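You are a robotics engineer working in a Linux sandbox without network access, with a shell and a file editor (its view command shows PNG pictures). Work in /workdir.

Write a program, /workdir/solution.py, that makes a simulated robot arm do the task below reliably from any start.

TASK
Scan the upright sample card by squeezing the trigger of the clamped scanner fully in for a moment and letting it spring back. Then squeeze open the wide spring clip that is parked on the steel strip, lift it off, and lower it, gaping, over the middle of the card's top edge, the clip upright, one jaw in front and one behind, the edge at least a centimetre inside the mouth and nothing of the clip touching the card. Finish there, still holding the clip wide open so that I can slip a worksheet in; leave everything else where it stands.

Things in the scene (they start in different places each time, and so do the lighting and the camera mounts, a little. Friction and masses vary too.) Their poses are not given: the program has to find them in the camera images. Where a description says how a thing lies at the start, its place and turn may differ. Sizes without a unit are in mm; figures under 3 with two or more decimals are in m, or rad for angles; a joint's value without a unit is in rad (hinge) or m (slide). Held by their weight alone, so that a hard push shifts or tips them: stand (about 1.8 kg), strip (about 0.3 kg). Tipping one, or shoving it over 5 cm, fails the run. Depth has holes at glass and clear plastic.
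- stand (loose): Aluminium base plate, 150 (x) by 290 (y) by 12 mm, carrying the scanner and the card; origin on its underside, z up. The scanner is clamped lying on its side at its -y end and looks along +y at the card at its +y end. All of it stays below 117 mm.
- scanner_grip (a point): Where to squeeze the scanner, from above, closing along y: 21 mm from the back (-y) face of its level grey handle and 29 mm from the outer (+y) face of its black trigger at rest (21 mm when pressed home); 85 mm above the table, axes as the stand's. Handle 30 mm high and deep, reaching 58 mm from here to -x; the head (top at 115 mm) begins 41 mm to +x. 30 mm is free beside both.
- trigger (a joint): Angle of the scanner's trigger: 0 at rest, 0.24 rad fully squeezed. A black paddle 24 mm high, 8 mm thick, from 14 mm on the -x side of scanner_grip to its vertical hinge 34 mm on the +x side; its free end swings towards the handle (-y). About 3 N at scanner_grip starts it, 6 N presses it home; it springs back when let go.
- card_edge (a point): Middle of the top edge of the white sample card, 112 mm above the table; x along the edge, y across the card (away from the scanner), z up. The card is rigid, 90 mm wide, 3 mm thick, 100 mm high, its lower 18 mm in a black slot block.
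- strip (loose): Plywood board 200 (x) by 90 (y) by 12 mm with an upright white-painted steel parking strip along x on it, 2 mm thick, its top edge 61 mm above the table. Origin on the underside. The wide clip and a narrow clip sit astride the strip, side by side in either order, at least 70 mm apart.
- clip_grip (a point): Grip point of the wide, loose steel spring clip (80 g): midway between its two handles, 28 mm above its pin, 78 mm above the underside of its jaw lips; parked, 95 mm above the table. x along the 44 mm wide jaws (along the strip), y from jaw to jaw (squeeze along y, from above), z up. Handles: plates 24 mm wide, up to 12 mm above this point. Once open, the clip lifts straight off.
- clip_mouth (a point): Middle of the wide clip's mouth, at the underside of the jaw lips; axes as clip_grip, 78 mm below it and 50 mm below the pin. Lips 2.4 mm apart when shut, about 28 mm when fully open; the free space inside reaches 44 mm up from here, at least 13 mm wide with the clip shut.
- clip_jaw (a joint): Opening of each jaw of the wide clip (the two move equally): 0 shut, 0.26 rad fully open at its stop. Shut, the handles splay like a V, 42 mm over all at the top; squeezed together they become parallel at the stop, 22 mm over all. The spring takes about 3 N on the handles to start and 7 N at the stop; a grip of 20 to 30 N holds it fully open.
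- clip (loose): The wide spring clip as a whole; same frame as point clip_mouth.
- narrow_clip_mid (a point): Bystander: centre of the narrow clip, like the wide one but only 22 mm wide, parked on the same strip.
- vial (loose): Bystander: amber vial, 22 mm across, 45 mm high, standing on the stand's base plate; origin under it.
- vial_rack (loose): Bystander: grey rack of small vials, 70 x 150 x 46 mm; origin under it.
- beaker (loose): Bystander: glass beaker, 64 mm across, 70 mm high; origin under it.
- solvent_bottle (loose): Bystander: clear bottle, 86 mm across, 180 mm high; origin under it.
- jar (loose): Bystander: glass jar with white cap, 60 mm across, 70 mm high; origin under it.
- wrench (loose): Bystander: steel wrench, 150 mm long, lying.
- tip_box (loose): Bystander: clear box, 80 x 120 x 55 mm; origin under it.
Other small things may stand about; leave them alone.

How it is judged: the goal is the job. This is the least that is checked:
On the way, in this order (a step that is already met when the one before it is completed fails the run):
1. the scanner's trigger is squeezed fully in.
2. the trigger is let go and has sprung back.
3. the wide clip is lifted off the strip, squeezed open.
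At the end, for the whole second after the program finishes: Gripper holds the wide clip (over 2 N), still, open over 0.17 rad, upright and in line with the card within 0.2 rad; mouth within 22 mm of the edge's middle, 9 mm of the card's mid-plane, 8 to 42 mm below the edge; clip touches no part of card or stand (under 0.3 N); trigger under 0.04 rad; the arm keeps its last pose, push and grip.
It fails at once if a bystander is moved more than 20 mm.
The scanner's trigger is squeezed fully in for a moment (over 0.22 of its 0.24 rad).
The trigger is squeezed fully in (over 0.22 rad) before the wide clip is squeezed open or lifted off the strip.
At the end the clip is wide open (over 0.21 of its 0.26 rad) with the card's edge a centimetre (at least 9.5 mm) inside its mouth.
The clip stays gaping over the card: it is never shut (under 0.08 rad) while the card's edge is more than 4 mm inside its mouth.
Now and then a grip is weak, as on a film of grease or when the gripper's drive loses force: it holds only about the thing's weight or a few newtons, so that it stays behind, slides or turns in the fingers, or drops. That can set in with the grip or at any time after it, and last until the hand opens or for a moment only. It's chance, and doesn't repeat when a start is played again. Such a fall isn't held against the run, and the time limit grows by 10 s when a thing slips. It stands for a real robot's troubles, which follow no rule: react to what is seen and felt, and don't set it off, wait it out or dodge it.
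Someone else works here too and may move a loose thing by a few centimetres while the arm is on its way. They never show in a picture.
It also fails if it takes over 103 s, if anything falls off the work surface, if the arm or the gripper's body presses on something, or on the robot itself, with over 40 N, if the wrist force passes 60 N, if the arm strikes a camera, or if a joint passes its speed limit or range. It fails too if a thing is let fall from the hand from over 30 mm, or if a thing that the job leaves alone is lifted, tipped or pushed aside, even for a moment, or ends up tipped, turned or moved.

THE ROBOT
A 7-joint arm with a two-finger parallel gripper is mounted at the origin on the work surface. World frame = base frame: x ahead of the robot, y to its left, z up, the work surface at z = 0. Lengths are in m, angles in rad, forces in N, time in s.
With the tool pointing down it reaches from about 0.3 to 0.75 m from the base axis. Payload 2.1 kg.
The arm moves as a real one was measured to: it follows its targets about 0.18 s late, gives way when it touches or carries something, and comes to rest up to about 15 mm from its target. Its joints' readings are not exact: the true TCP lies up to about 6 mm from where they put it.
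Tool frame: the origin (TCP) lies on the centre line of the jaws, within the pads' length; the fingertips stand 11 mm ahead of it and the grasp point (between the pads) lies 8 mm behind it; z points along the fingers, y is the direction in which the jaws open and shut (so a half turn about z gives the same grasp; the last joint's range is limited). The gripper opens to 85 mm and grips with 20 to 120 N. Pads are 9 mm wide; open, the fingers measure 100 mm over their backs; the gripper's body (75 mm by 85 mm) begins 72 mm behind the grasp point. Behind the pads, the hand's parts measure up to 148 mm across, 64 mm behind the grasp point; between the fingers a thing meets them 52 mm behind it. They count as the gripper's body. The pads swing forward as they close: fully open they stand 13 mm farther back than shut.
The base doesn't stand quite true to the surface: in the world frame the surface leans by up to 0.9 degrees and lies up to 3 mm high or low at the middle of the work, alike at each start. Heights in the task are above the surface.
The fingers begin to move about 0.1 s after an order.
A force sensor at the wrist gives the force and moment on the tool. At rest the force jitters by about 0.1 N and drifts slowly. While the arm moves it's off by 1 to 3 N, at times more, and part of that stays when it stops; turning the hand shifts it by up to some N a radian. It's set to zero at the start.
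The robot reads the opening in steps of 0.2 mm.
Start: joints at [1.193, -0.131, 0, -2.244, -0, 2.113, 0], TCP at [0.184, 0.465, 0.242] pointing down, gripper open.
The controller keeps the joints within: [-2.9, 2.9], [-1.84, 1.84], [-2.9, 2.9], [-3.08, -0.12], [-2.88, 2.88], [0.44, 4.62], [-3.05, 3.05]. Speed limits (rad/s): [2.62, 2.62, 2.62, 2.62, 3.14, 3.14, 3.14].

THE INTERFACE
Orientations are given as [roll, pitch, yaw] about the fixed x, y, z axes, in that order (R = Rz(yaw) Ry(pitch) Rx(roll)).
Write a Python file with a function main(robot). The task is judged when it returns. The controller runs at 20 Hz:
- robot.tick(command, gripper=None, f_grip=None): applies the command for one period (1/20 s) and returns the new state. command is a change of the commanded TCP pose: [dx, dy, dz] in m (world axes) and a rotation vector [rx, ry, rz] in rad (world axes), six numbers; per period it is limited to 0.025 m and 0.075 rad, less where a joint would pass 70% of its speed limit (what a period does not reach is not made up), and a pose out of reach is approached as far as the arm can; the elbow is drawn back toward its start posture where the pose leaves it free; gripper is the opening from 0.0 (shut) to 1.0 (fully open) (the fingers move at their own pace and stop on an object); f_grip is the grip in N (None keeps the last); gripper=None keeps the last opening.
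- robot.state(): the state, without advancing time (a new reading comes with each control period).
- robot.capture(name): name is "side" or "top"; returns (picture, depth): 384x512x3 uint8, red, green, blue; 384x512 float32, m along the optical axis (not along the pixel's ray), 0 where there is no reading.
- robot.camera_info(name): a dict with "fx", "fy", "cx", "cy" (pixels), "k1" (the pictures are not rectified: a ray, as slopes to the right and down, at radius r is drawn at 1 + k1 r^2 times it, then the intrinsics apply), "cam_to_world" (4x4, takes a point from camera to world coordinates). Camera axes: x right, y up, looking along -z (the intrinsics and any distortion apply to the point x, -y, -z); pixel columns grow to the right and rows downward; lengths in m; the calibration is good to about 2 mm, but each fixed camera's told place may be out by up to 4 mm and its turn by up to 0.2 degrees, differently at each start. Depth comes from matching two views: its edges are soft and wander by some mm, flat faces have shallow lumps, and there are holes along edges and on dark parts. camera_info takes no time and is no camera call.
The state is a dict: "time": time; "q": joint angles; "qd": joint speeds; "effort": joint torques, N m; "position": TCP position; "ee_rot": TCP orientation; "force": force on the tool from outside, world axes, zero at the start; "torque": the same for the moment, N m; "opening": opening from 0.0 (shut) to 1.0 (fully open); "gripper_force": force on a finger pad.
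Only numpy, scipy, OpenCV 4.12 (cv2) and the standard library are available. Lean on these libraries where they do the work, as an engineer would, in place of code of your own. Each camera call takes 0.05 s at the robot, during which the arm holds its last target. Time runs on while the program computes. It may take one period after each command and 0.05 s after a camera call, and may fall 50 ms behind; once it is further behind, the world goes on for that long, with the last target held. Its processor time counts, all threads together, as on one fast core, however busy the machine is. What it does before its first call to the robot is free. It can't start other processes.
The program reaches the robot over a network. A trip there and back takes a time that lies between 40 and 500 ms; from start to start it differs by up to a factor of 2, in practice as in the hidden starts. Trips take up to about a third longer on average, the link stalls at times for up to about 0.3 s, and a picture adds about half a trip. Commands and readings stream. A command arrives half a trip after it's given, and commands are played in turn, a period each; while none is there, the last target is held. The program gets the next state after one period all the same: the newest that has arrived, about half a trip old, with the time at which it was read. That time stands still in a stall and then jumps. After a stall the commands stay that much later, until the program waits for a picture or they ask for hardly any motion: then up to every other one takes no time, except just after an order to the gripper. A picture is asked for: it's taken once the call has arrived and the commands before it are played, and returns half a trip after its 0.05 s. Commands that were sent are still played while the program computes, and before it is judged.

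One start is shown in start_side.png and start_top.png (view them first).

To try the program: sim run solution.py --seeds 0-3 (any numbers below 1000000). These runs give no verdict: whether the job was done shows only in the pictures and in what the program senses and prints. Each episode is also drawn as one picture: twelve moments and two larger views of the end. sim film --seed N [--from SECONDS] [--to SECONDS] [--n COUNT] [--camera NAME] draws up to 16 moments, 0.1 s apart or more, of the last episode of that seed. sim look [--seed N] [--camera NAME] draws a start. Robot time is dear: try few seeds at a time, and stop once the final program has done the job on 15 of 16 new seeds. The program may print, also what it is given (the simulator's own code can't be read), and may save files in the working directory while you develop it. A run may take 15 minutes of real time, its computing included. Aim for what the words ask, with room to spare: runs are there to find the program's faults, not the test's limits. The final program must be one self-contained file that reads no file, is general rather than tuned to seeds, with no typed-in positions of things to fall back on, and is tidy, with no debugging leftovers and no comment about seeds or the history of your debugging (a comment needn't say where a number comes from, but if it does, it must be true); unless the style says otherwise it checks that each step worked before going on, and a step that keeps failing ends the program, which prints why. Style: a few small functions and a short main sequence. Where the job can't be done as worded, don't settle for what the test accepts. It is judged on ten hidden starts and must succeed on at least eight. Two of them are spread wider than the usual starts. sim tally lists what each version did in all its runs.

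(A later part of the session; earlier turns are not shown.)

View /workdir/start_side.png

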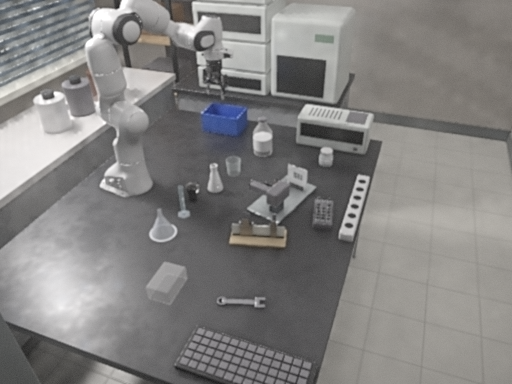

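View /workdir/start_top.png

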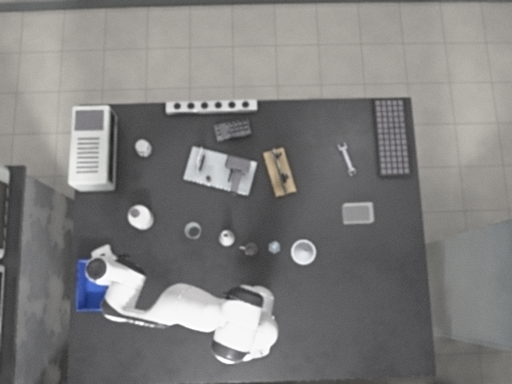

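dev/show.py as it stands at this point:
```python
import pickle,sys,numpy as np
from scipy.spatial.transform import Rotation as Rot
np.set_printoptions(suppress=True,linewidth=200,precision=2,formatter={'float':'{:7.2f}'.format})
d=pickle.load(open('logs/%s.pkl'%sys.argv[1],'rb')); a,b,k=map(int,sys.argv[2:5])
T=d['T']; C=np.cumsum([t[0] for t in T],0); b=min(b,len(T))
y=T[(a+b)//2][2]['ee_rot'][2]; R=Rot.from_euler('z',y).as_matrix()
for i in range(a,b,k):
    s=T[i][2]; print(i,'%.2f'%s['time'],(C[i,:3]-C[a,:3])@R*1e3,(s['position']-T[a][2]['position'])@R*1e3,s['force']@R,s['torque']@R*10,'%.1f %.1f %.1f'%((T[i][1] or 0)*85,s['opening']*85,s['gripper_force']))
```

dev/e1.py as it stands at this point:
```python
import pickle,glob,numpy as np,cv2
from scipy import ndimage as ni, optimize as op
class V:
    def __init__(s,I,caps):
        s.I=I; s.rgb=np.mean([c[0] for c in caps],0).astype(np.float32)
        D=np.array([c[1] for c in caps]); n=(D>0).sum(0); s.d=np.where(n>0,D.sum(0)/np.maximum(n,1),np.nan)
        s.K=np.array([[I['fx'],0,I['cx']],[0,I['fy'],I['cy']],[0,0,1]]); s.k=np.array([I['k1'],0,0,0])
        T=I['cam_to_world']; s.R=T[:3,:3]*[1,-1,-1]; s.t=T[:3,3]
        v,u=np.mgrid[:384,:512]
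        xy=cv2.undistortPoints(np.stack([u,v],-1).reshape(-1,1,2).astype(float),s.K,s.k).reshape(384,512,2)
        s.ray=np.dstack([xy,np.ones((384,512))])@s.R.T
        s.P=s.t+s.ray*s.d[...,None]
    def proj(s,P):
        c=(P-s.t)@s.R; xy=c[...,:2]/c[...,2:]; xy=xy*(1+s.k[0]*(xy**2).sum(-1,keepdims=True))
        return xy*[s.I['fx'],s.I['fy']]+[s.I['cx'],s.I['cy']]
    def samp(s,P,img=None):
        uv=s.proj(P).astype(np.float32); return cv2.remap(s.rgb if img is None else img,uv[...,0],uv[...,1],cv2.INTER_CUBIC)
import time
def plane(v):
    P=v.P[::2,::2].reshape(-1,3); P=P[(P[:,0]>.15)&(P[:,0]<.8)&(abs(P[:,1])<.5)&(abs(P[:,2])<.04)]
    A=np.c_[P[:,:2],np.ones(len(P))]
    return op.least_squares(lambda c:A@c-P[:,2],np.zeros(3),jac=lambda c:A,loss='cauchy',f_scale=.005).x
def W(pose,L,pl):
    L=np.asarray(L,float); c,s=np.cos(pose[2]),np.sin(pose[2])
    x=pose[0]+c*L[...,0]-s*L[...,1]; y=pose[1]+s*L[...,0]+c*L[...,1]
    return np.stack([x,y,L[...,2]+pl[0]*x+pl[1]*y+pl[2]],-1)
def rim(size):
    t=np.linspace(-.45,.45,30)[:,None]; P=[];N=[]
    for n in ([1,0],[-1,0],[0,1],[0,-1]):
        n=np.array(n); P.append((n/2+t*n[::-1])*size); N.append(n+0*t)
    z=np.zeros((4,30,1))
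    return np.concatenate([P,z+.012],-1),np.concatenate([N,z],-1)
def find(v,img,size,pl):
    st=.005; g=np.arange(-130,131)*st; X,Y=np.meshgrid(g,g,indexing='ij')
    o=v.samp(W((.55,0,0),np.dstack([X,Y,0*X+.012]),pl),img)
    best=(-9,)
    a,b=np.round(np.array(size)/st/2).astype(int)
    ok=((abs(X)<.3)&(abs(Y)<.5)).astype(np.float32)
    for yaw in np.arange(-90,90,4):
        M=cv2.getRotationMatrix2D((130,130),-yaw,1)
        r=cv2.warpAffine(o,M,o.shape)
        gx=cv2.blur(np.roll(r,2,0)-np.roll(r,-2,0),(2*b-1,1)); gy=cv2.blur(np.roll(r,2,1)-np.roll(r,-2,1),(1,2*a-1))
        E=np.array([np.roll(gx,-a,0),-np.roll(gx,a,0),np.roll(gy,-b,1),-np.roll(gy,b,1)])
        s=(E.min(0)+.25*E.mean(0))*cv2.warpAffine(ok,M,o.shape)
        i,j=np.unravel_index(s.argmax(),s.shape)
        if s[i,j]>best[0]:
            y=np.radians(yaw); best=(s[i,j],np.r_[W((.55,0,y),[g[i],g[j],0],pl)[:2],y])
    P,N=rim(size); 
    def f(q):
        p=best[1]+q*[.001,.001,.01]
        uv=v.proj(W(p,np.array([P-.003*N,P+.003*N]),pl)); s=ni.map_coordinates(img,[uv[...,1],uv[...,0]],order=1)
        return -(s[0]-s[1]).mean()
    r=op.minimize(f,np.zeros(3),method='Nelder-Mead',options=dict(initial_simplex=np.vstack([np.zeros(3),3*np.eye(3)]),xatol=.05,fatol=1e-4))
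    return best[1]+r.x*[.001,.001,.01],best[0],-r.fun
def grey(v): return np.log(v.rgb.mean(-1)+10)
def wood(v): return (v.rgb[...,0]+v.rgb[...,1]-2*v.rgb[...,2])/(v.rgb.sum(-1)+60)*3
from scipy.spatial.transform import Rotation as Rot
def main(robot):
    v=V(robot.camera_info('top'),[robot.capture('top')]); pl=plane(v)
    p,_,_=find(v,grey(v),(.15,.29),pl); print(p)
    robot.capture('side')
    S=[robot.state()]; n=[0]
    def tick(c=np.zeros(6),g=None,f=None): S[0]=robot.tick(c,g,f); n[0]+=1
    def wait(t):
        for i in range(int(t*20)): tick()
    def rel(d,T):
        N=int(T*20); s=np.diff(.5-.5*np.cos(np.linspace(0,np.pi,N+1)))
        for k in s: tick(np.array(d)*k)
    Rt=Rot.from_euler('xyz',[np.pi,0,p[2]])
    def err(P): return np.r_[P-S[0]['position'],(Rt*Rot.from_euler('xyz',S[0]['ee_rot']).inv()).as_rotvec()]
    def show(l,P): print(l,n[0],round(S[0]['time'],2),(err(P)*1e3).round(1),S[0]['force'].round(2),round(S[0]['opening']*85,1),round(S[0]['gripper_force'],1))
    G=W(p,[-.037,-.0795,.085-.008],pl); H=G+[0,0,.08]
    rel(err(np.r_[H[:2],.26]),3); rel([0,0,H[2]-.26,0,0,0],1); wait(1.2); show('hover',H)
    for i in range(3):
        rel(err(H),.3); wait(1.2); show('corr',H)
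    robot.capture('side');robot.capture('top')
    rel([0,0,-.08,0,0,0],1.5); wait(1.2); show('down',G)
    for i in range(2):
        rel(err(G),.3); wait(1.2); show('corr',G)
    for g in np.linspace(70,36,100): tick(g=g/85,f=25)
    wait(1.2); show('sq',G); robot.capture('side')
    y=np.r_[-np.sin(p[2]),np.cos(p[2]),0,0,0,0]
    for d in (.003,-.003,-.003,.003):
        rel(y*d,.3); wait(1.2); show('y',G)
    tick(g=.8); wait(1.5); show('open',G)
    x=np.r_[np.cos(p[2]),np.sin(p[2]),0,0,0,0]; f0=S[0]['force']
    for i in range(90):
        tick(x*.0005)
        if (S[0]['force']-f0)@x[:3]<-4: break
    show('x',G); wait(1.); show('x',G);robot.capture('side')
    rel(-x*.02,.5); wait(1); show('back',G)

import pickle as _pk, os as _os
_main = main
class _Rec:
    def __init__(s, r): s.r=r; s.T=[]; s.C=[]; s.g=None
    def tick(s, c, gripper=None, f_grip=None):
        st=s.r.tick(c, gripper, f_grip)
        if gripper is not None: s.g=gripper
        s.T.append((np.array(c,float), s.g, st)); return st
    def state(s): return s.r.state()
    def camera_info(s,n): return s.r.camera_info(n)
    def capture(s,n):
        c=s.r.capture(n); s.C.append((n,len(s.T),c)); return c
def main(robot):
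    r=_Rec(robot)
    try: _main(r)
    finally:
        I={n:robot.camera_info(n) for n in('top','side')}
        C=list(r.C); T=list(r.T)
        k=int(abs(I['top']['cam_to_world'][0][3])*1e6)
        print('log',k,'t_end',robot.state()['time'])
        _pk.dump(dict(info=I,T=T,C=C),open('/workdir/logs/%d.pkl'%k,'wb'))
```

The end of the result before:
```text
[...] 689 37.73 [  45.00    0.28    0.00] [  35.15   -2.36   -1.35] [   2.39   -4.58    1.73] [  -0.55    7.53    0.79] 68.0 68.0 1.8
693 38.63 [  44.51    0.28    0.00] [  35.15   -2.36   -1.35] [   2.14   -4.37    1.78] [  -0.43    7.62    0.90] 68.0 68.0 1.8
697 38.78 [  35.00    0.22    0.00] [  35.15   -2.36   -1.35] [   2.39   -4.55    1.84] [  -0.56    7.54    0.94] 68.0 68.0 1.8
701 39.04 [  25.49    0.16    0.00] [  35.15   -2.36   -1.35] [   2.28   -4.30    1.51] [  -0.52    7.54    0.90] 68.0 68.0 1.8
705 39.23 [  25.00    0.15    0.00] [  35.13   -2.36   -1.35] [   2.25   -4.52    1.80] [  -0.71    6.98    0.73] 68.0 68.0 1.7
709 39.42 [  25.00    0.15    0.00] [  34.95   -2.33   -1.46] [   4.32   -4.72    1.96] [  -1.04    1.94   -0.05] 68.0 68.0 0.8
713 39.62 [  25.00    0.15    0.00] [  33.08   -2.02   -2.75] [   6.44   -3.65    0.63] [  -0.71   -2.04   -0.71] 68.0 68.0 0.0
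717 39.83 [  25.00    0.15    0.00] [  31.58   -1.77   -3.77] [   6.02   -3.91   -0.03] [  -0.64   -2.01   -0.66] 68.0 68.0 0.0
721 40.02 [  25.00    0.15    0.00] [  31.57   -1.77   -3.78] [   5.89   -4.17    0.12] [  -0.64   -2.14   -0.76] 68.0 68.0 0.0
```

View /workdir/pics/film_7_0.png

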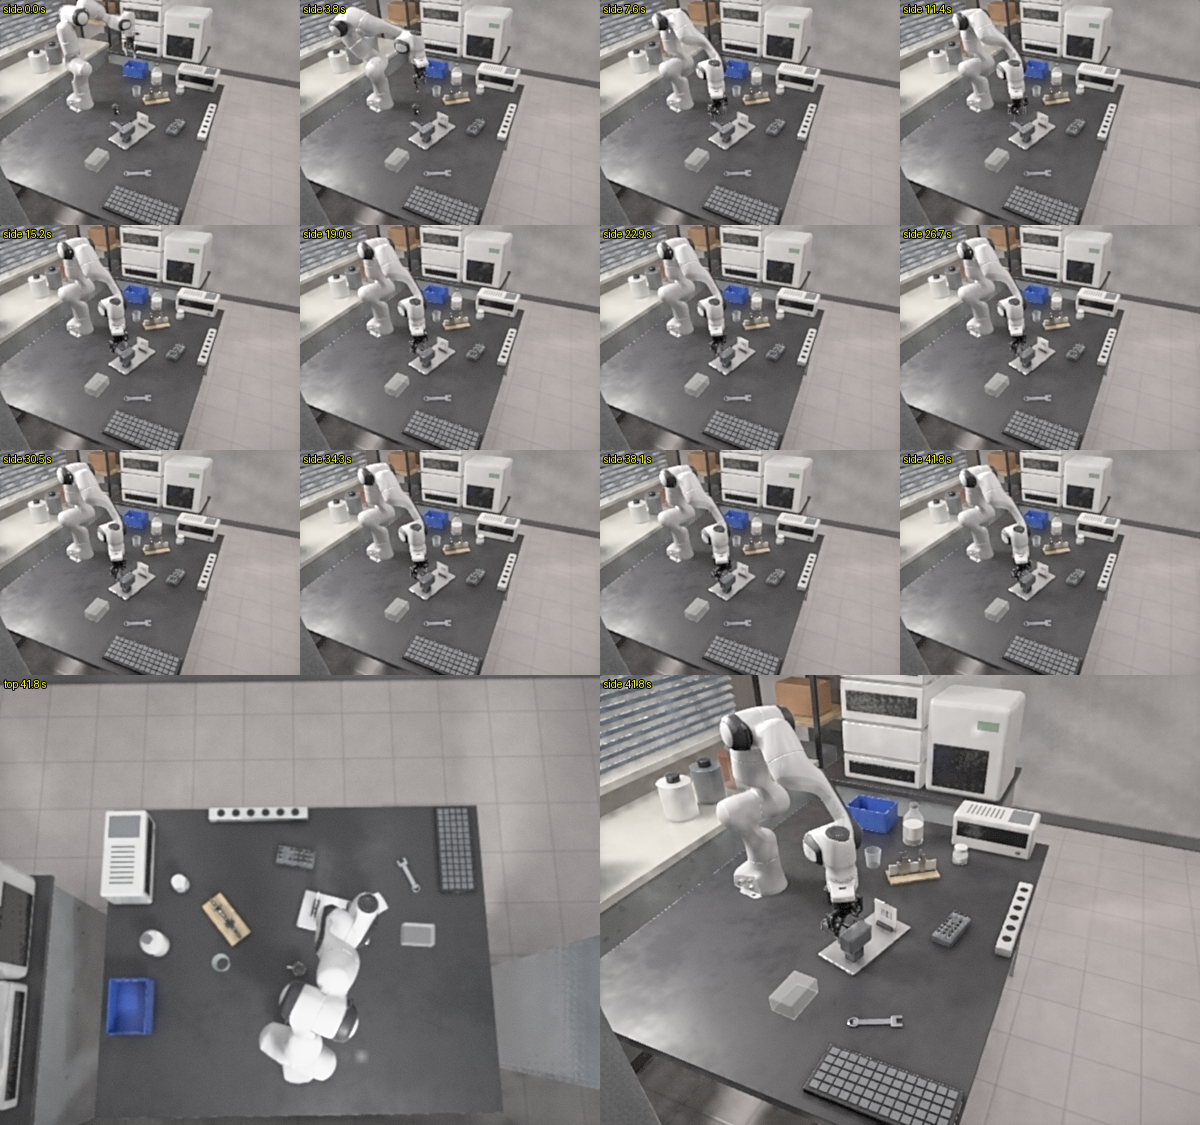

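```bash
cd /workdir; python3 - <<'E'
s=open('dev/e1.py').read()
a=s.index("    for i in range(3):\n        rel(err(H)"); b=s.index("import pickle as _pk")
s=s[:a]+'''    rel(err(H),.3); wait(1.); show('corr',H)
    tick(g=.8)
    rel([0,0,-.08,0,0,0],1.5); wait(1.); show('down',G)
    x=np.r_[np.cos(p[2]),np.sin(p[2]),0,0,0,0];y=np.r_[-np.sin(p[2]),np.cos(p[2]),0]
    for d in (0,.008,.008,-.022):
        if d: rel(x*d,.5); wait(.8)
        for g in np.linspace(62,36,30): tick(g=g/85,f=25)
        wait(1.1); e=S[0]['position']-G; print('sq',(e@x[:3]*1e3).round(1),(e@y*1e3).round(1),S[0]['opening']*85,S[0]['gripper_force'])
        tick(g=.8); wait(.5)
    robot.capture('side')
    rel(x*.022,1); wait(1);f0=S[0]['force']
    for i in range(120):
        tick(x*.0003)
        if S[0]['gripper_force']>.3: break
    e=S[0]['position']-G; print('probe',e@x[:3]*1e3)
    rel(-x*.02,.5); wait(1); show('back',G)
    robot.capture('side')
'''+s[b:]
open('dev/e2.py','w').write(s)
E
sim run dev/e2.py --seeds 1,4
```

```text
seed 1: ran (32.48 s)
  peaks (forces smoothed over 0.04 s; joint_speed as a share of its limit): {'wrist_N': 28.09, 'joint_speed': 0.14}
  printed:
    [0.45757688 0.27293149 0.27090864]
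    hover 104 6.07 [-2.8  3.3 -1.  19.7 -2.5 -6.6] [-3.26 -0.45  0.1 ] 84.9 0.0
    corr 130 7.36 [-1.9 -1.   0.5  2.3 -1.5  8.7] [-3.13 -0.62  0.17] 84.9 0.0
    down 181 9.89 [ -2.6  -1.3 -29.8  -7.7  17.8  18.6] [-8.58 -3.17 19.88] 68.0 9.9
    sq 11.1 -9.5 36.03741217798595 12.518905776087195
    sq 16.4 -6.6 36.03741217798595 11.460857188794762
    sq 22.5 -5.7 36.03741217798595 11.325558442622423
    sq 21.9 -5.9 36.03741217798595 11.508464659564197
    probe 18.50719909759655
    back 582 30.47 [-15.6 -11.8 -29.7 -28.3  49.2   5.4] [-4.07  0.31 19.71] 68.0 10.0
    log 100969 t_end 31.0333
seed 4: ran (38.16 s)
  peaks (forces smoothed over 0.04 s; joint_speed as a share of its limit): {'wrist_N': 8.45, 'joint_speed': 0.25}
  printed:
    [ 0.48997553 -0.07922396 -0.25701278]
    hover 104 6.18 [ -0.5   2.5  -1.9  17.1 -14.2  15. ] [0.79 3.6  0.08] 84.9 0.0
    corr 130 7.5 [-0.8  0.4 -0.5 -1.1 -1.8  0.1] [ 0.68  3.68 -0.03] 84.9 0.0
    down 181 10.01 [-0.2 -0.8 -0.7 -4.   0.6 -2. ] [0.83 3.38 0.18] 68.0 0.0
    sq 0.6 0.2 40.39092505854801 25.388455987059046
    sq 1.7 -1.2 40.6327868852459 24.775954460492358
    sq 10.0 -0.8 42.325819672131146 25.335781796238734
    sq -1.3 -1.7 39.42347775175644 24.56733721995988
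    probe 37.59276000822925
    back 689 36.08 [-31.2   8.8   3.7  -8.8   4.8  -6. ] [0.56 3.47 0.2 ] 68.0 0.0
    log 101675 t_end 36.6833
seed 1 drawn, picture: /workdir/pics/film_9_1.png
seed 4 drawn, picture: /workdir/pics/film_9_4.png
2 run
```

View /workdir/pics/film_9_1.png

```bash
cd /workdir; python3 dev/show.py 101675 180 690 6
```

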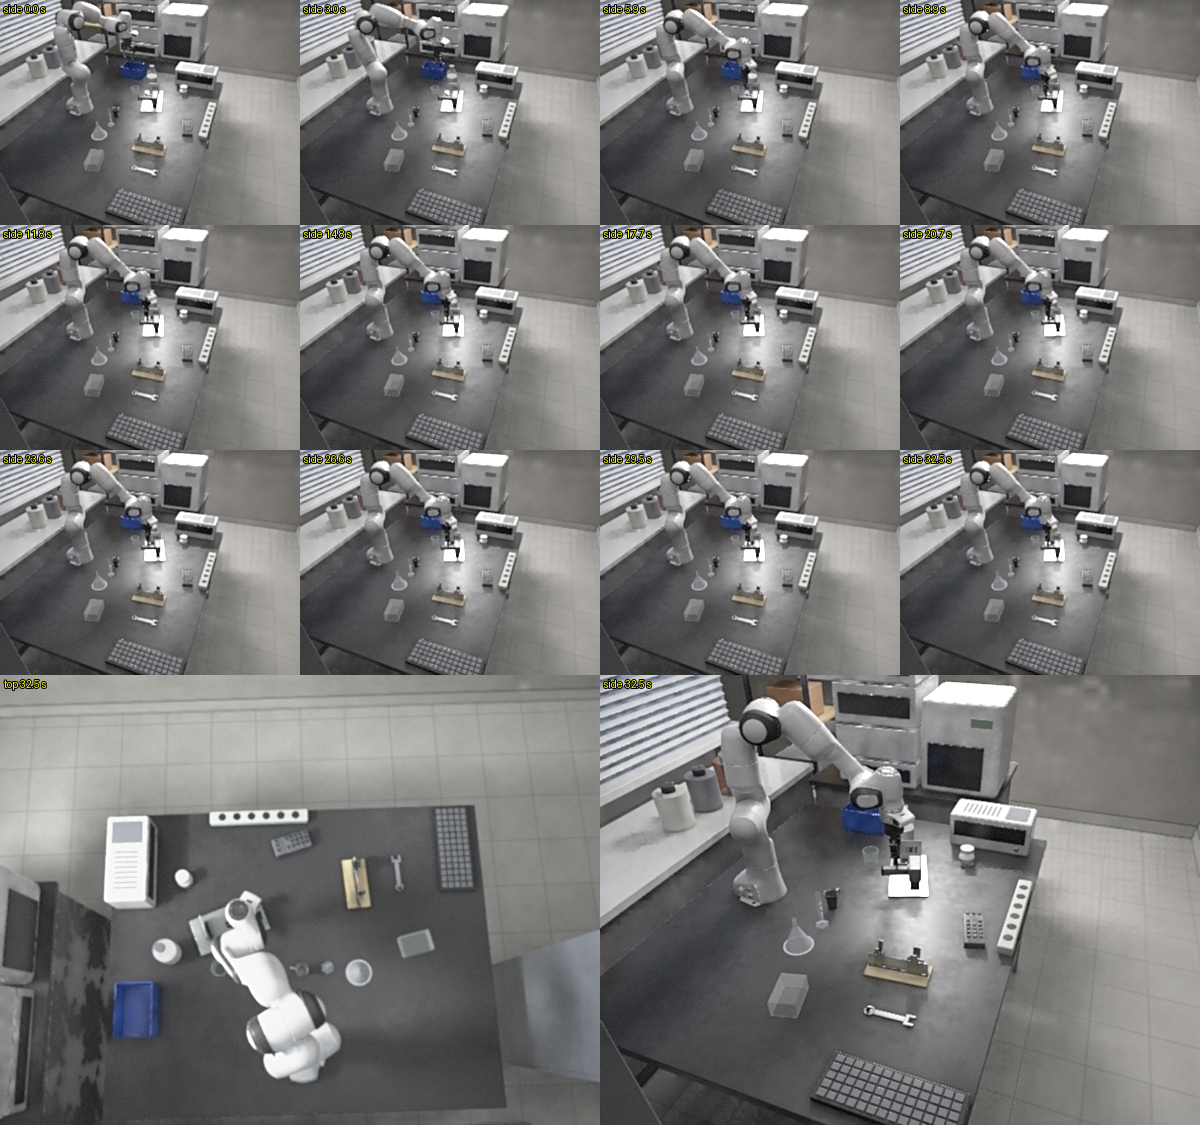

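```text
180 10.01 [   0.00    0.00    0.00] [   0.00    0.00    0.00] [  -0.03    3.48    0.18] [   1.78   -0.11   -0.31] 68.0 68.0 0.0
186 10.35 [   0.00    0.00    0.00] [   0.02    0.06   -0.00] [   0.01    3.63   -0.31] [   1.68   -0.09   -0.35] 57.5 68.0 0.0
192 10.65 [   0.00    0.00    0.00] [   0.03    0.11   -0.01] [  -0.36    3.39   -0.14] [   1.78   -0.07   -0.29] 52.1 68.0 0.0
198 10.93 [   0.00    0.00    0.00] [   0.05    0.14   -0.01] [  -0.16    3.68   -0.08] [   1.81   -0.09   -0.38] 46.8 58.5 0.0
204 11.25 [   0.00    0.00    0.00] [   0.28    2.06    0.00] [  -0.52    4.44    0.73] [   3.57    0.44   -0.24] 41.4 53.2 0.3
210 11.55 [   0.00    0.00    0.00] [   0.45    2.50    0.12] [  -2.97    4.92    3.49] [   5.37    6.89    0.27] 36.0 47.9 2.8
216 11.83 [   0.00    0.00    0.00] [   0.53    0.10    0.77] [  -4.78    1.31    7.52] [  -5.71   12.62    0.05] 36.0 42.6 7.0
222 12.15 [   0.00    0.00    0.00] [   0.59   -0.71    1.19] [  -2.73    2.93    4.90] [  -1.16    7.23    0.14] 36.0 40.4 25.4
228 12.44 [   0.00    0.00    0.00] [   0.59   -0.71    1.18] [  -2.92    3.12    5.20] [  -1.36    7.51    0.13] 36.0 40.4 25.4
234 12.75 [   0.00    0.00    0.00] [   0.59   -0.70    1.18] [  -2.98    3.12    5.53] [  -1.43    7.72    0.14] 68.0 40.4 25.4
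240 13.05 [   0.00    0.00    0.00] [   0.59   -0.70    1.18] [  -3.08    3.11    5.80] [  -1.54    7.83    0.27] 68.0 40.4 25.4
246 13.35 [   1.65   -0.01    0.00] [   0.35   -0.10    0.79] [  -0.25    6.84   -1.85] [  10.57   -2.45   -0.26] 68.0 45.0 1.8
252 13.65 [   7.80   -0.07    0.00] [  -0.02    1.23   -0.20] [  -0.38    3.67   -0.15] [   1.69   -0.09   -0.35] 68.0 68.0 0.0
258 13.95 [   8.00   -0.07    0.00] [  -0.06    0.60   -0.20] [  -0.43    3.84    0.01] [   1.76   -0.07   -0.36] 68.0 68.0 0.0
264 14.25 [   8.00   -0.07    0.00] [   0.58    0.92   -0.01] [  -0.09    3.69   -0.24] [   1.83    0.02   -0.41] 68.0 68.0 0.0
270 14.55 [   8.00   -0.07    0.00] [   0.85    1.08   -0.06] [  -0.32    3.89   -0.11] [   1.69    0.01   -0.44] 62.0 68.0 0.0
276 14.85 [   8.00   -0.07    0.00] [   0.85    1.05   -0.09] [  -0.31    3.36    0.11] [   1.71    0.11   -0.36] 56.6 68.0 0.0
282 15.16 [   8.00   -0.07    0.00] [   0.85    1.06   -0.11] [  -0.33    3.58   -0.43] [   1.78    0.01   -0.38] 51.2 59.7 0.0
288 15.43 [   8.00   -0.07    0.00] [   0.86    1.07   -0.12] [  -0.37    3.55   -0.06] [   1.68   -0.09   -0.40] 45.9 54.9 0.0
294 15.74 [   8.00   -0.07    0.00] [   0.97    1.60   -0.06] [  -2.15    2.34    2.32] [  -1.60    4.44   -0.07] 40.5 49.6 3.2
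300 15.98 [   8.00   -0.07    0.00] [   1.19   -0.50    0.44] [  -3.56    2.34    3.02] [  -0.53    8.17    0.93] 36.0 45.2 5.2
306 16.33 [   8.00   -0.07    0.00] [   1.70   -2.09    1.15] [  -3.59    1.82    5.16] [  -4.09    8.80    0.38] 36.0 40.6 24.8
312 16.62 [   8.00   -0.07    0.00] [   1.70   -2.09    1.16] [  -3.84    1.63    4.83] [  -4.32    9.08    0.36] 36.0 40.6 24.8
318 16.95 [   8.00   -0.07    0.00] [   1.70   -2.09    1.16] [  -3.76    1.88    5.23] [  -4.38    8.97    0.35] 36.0 40.6 24.8
324 17.23 [   8.00   -0.07    0.00] [   1.70   -2.09    1.15] [  -3.74    1.79    5.10] [  -4.34    9.01    0.50] 68.0 40.6 24.8
330 17.54 [   8.00   -0.07    0.00] [   1.70   -2.09    1.16] [  -3.76    1.65    5.11] [  -4.35    8.99    0.32] 68.0 40.6 24.8
336 17.84 [  10.76   -0.09    0.00] [   1.07    1.62   -0.97] [  -0.41    3.49   -0.04] [   1.67   -0.00   -0.36] 68.0 68.0 0.0
342 18.15 [  16.00   -0.14    0.00] [   1.08    1.57   -0.97] [  -0.15    3.65    0.08] [   1.68   -0.07   -0.34] 68.0 68.0 0.0
348 18.45 [  16.00   -0.14    0.00] [   3.16    1.41   -0.16] [  -1.03    3.48    0.23] [   1.68    0.13   -0.42] 68.0 68.0 0.0
354 18.75 [  16.00   -0.14    0.00] [   8.12    1.00   -0.13] [  -0.50    3.32    0.09] [   1.78    0.07   -0.41] 68.0 68.0 0.0
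360 19.00 [  16.00   -0.14    0.00] [   8.51    0.97   -0.69] [  -0.55    3.55    0.16] [   1.71    0.11   -0.35] 61.1 68.0 0.0
366 19.32 [  16.00   -0.14    0.00] [   8.56    0.96   -0.66] [  -0.59    3.30    0.18] [   1.75    0.08   -0.33] 55.7 68.0 0.0
372 19.65 [  16.00   -0.14    0.00] [   8.59    0.96   -0.64] [  -0.48    3.66    0.04] [   1.71    0.09   -0.36] 50.3 59.0 0.0
378 19.95 [  16.00   -0.14    0.00] [   8.59    0.96   -0.63] [  -0.61    3.67   -0.11] [   1.76    0.17   -0.40] 45.0 53.9 0.0
384 20.25 [  16.00   -0.14    0.00] [   9.03   -0.14   -0.33] [  -2.71    4.93    3.44] [   6.75    6.19    1.16] 39.6 48.6 3.3
390 20.55 [  16.00   -0.14    0.00] [   9.87   -1.59    0.46] [  -1.87    2.93    4.04] [   0.85    4.29    0.76] 36.0 43.3 7.7
396 20.83 [  16.00   -0.14    0.00] [  10.01   -1.73    0.67] [  -3.16    2.31    4.75] [  -3.82    8.06    1.48] 36.0 42.3 25.3
402 21.14 [  16.00   -0.14    0.00] [  10.01   -1.73    0.67] [  -3.11    2.28    4.82] [  -3.85    8.10    1.45] 36.0 42.3 25.3
408 21.44 [  16.00   -0.14    0.00] [  10.01   -1.73    0.67] [  -3.22    2.21    4.82] [  -3.84    7.98    1.40] 36.0 42.3 25.3
414 21.75 [  16.00   -0.14    0.00] [  10.01   -1.73    0.67] [  -3.46    2.48    4.96] [  -3.81    8.06    1.46] 68.0 42.3 25.3
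420 22.04 [  16.00   -0.14    0.00] [  10.01   -1.72    0.67] [   0.07    5.20   -5.46] [   6.11   -0.67    1.20] 68.0 42.8 14.3
426 22.35 [   5.00   -0.04    0.00] [   9.14    1.12   -1.37] [  -0.22    3.76   -0.05] [   1.87    0.06   -0.32] 68.0 68.0 0.0
432 22.65 [  -6.00    0.05    0.00] [   9.14    1.12   -1.37] [  -0.48    3.65   -0.23] [   1.77    0.05   -0.40] 68.0 68.0 0.0
438 22.94 [  -6.00    0.05    0.00] [   6.28    1.17   -3.19] [   0.44    3.10   -0.47] [   1.65   -0.24   -0.31] 68.0 68.0 0.0
444 23.25 [  -6.00    0.05    0.00] [  -1.58    1.33   -7.07] [  -0.64    3.49    0.29] [   1.66    0.12   -0.30] 68.0 68.0 0.0
450 23.52 [  -6.00    0.05    0.00] [  -1.58    1.33   -6.22] [  -0.52    3.42    0.26] [   1.65   -0.12   -0.28] 60.2 68.0 0.0
456 23.85 [  -6.00    0.05    0.00] [  -1.64    1.34   -6.23] [  -0.22    3.29    0.18] [   1.57    0.00   -0.41] 54.8 68.0 0.0
462 24.15 [  -6.00    0.05    0.00] [  -1.67    1.34   -6.25] [  -0.59    3.36    0.04] [   1.49   -0.04   -0.40] 49.4 58.0 0.0
468 24.45 [  -6.00    0.05    0.00] [  -1.67    1.33   -6.24] [  -1.42    0.35    3.20] [ -10.28    2.46   -0.59] 44.1 52.7 2.2
474 24.75 [  -6.00    0.05    0.00] [  -1.57   -0.77   -5.13] [  -0.80   -0.34    3.03] [ -11.99    0.83    0.88] 38.7 47.4 5.8
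480 25.02 [  -6.00    0.05    0.00] [  -1.43   -1.90   -4.35] [  -0.04    2.44   -0.37] [   0.06    0.18   -0.86] 36.0 42.6 5.0
486 25.34 [  -6.00    0.05    0.00] [  -1.32   -2.60   -3.92] [  -0.13    2.27    0.13] [  -3.78   -0.61   -1.90] 36.0 39.4 24.6
492 25.62 [  -6.00    0.05    0.00] [  -1.32   -2.60   -3.92] [  -0.18    2.31    0.38] [  -3.90   -0.51   -1.84] 36.0 39.4 24.6
498 25.94 [  -6.00    0.05    0.00] [  -1.32   -2.60   -3.92] [   0.30    2.40    0.70] [  -3.90   -0.55   -1.89] 36.0 39.4 24.6
504 26.22 [  -6.00    0.05    0.00] [  -1.31   -2.61   -3.92] [  -0.14    2.25    0.37] [  -3.96   -0.55   -1.95] 68.0 39.4 24.6
510 26.55 [  -6.00    0.05    0.00] [  -2.07   -1.43   -4.50] [   0.46    5.62   -1.43] [   7.00   -2.50   -0.53] 68.0 47.9 1.0
516 27.48 [  -1.47    0.01    0.00] [  -2.81   -0.11   -5.02] [  -0.43    3.63    0.26] [   1.70    0.02   -0.37] 68.0 68.0 0.0
522 27.74 [   8.40   -0.07    0.00] [  -2.81   -0.11   -5.02] [  -0.55    3.84    0.03] [   1.62   -0.04   -0.37] 68.0 68.0 0.0
528 28.07 [  15.46   -0.13    0.00] [  -2.58   -0.13   -4.95] [  -0.47    3.78    0.22] [   1.65   -0.03   -0.39] 68.0 68.0 0.0
534 28.38 [  16.00   -0.14    0.00] [   1.91   -0.49   -2.23] [  -0.32    3.45    0.12] [   1.57    0.04   -0.38] 68.0 68.0 0.0
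540 28.67 [  16.00   -0.14    0.00] [   8.25   -1.00    0.10] [  -0.60    3.08    0.42] [   1.73    0.13   -0.31] 68.0 68.0 0.0
546 28.98 [  16.00   -0.14    0.00] [   9.21   -1.08   -0.94] [  -0.74    3.17   -0.26] [   1.64    0.23   -0.33] 68.0 68.0 0.0
552 29.28 [  16.60   -0.14    0.00] [   9.30   -1.08   -0.92] [  -0.72    3.63    0.03] [   1.65    0.24   -0.30] 68.0 68.0 0.0
558 29.57 [  18.40   -0.16    0.00] [   9.31   -1.08   -0.91] [  -0.69    3.69   -0.35] [   1.75    0.16   -0.32] 68.0 68.0 0.0
564 29.88 [  20.20   -0.17    0.00] [   9.96   -1.14   -0.70] [  -0.17    3.31    0.02] [   1.70    0.14   -0.32] 68.0 68.0 0.0
570 30.17 [  22.00   -0.19    0.00] [  11.82   -1.29   -0.66] [  -0.47    3.44   -0.07] [   1.70    0.21   -0.36] 68.0 68.0 0.0
576 30.45 [  23.80   -0.20    0.00] [  13.71   -1.44   -0.77] [  -0.18    3.73   -0.56] [   1.85    0.19   -0.34] 68.0 68.0 0.0
582 30.77 [  25.60   -0.22    0.00] [  15.88   -1.61   -0.83] [  -0.58    3.62   -0.07] [   1.76    0.19   -0.42] 68.0 68.0 0.0
588 31.07 [  27.40   -0.23    0.00] [  17.82   -1.77   -0.89] [  -0.65    3.67   -0.44] [   1.72    0.31   -0.28] 68.0 68.0 0.0
594 31.38 [  29.20   -0.25    0.00] [  19.94   -1.89   -0.95] [  -0.86    3.40   -0.29] [   1.75    0.17   -0.32] 68.0 68.0 0.0
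600 31.68 [  31.00   -0.26    0.00] [  21.90   -1.94   -1.01] [  -0.91    3.31    0.31] [   1.62    0.20   -0.29] 68.0 68.0 0.0
606 31.98 [  32.80   -0.28    0.00] [  23.91   -1.99   -1.09] [  -0.33    3.42   -0.39] [   1.65    0.29   -0.28] 68.0 68.0 0.0
612 32.29 [  34.60   -0.29    0.00] [  25.74   -2.02   -1.08] [  -0.72    3.29   -0.33] [   1.72    0.37   -0.29] 68.0 68.0 0.0
618 32.58 [  36.40   -0.31    0.00] [  27.48   -2.05   -1.06] [  -0.41    3.55   -0.22] [   1.76    0.32   -0.38] 68.0 68.0 0.0
624 32.88 [  38.20   -0.32    0.00] [  29.22   -2.07   -1.06] [  -0.75    3.38   -0.06] [   1.70    0.32   -0.36] 68.0 68.0 0.0
630 33.18 [  40.00   -0.34    0.00] [  31.06   -2.10   -1.05] [  -0.57    3.68   -0.19] [   1.71    0.25   -0.29] 68.0 68.0 0.0
636 33.48 [  41.80   -0.35    0.00] [  32.84   -2.12   -1.04] [  -0.82    3.77   -0.34] [   1.70    0.18   -0.36] 68.0 68.0 0.0
642 33.75 [  43.60   -0.37    0.00] [  34.43   -2.14   -1.03] [  -0.50    3.50    0.03] [   1.66    0.18   -0.31] 68.0 68.0 0.0
648 34.08 [  45.40   -0.38    0.00] [  36.37   -2.17   -1.03] [  -0.27    3.47   -0.39] [   1.69    0.28   -0.31] 68.0 68.0 0.0
654 34.33 [  47.20   -0.40    0.00] [  37.54   -2.19   -1.10] [  -0.57    3.33   -0.07] [   1.77    0.58   -0.30] 68.0 68.0 0.1
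660 34.68 [  46.49   -0.39    0.00] [  37.61   -2.17   -1.09] [  -1.24    3.36    0.34] [   1.19    2.88    0.08] 68.0 68.0 0.5
666 34.98 [  30.31   -0.26    0.00] [  37.64   -2.14   -1.07] [  -2.09    2.65    0.50] [   0.36    5.02    0.36] 68.0 68.0 0.9
672 35.28 [  28.40   -0.24    0.00] [  37.61   -2.11   -1.06] [  -2.63    2.28    1.00] [  -0.70    6.28    0.56] 68.0 68.0 1.2
678 35.58 [  28.40   -0.24    0.00] [  37.28   -2.09   -1.25] [  -0.44    3.97   -0.33] [   1.81   -0.04   -0.36] 68.0 68.0 0.0
684 35.88 [  28.40   -0.24    0.00] [  32.71   -1.73   -4.28] [  -0.30    3.34   -0.02] [   1.68    0.13   -0.37] 68.0 68.0 0.0
```

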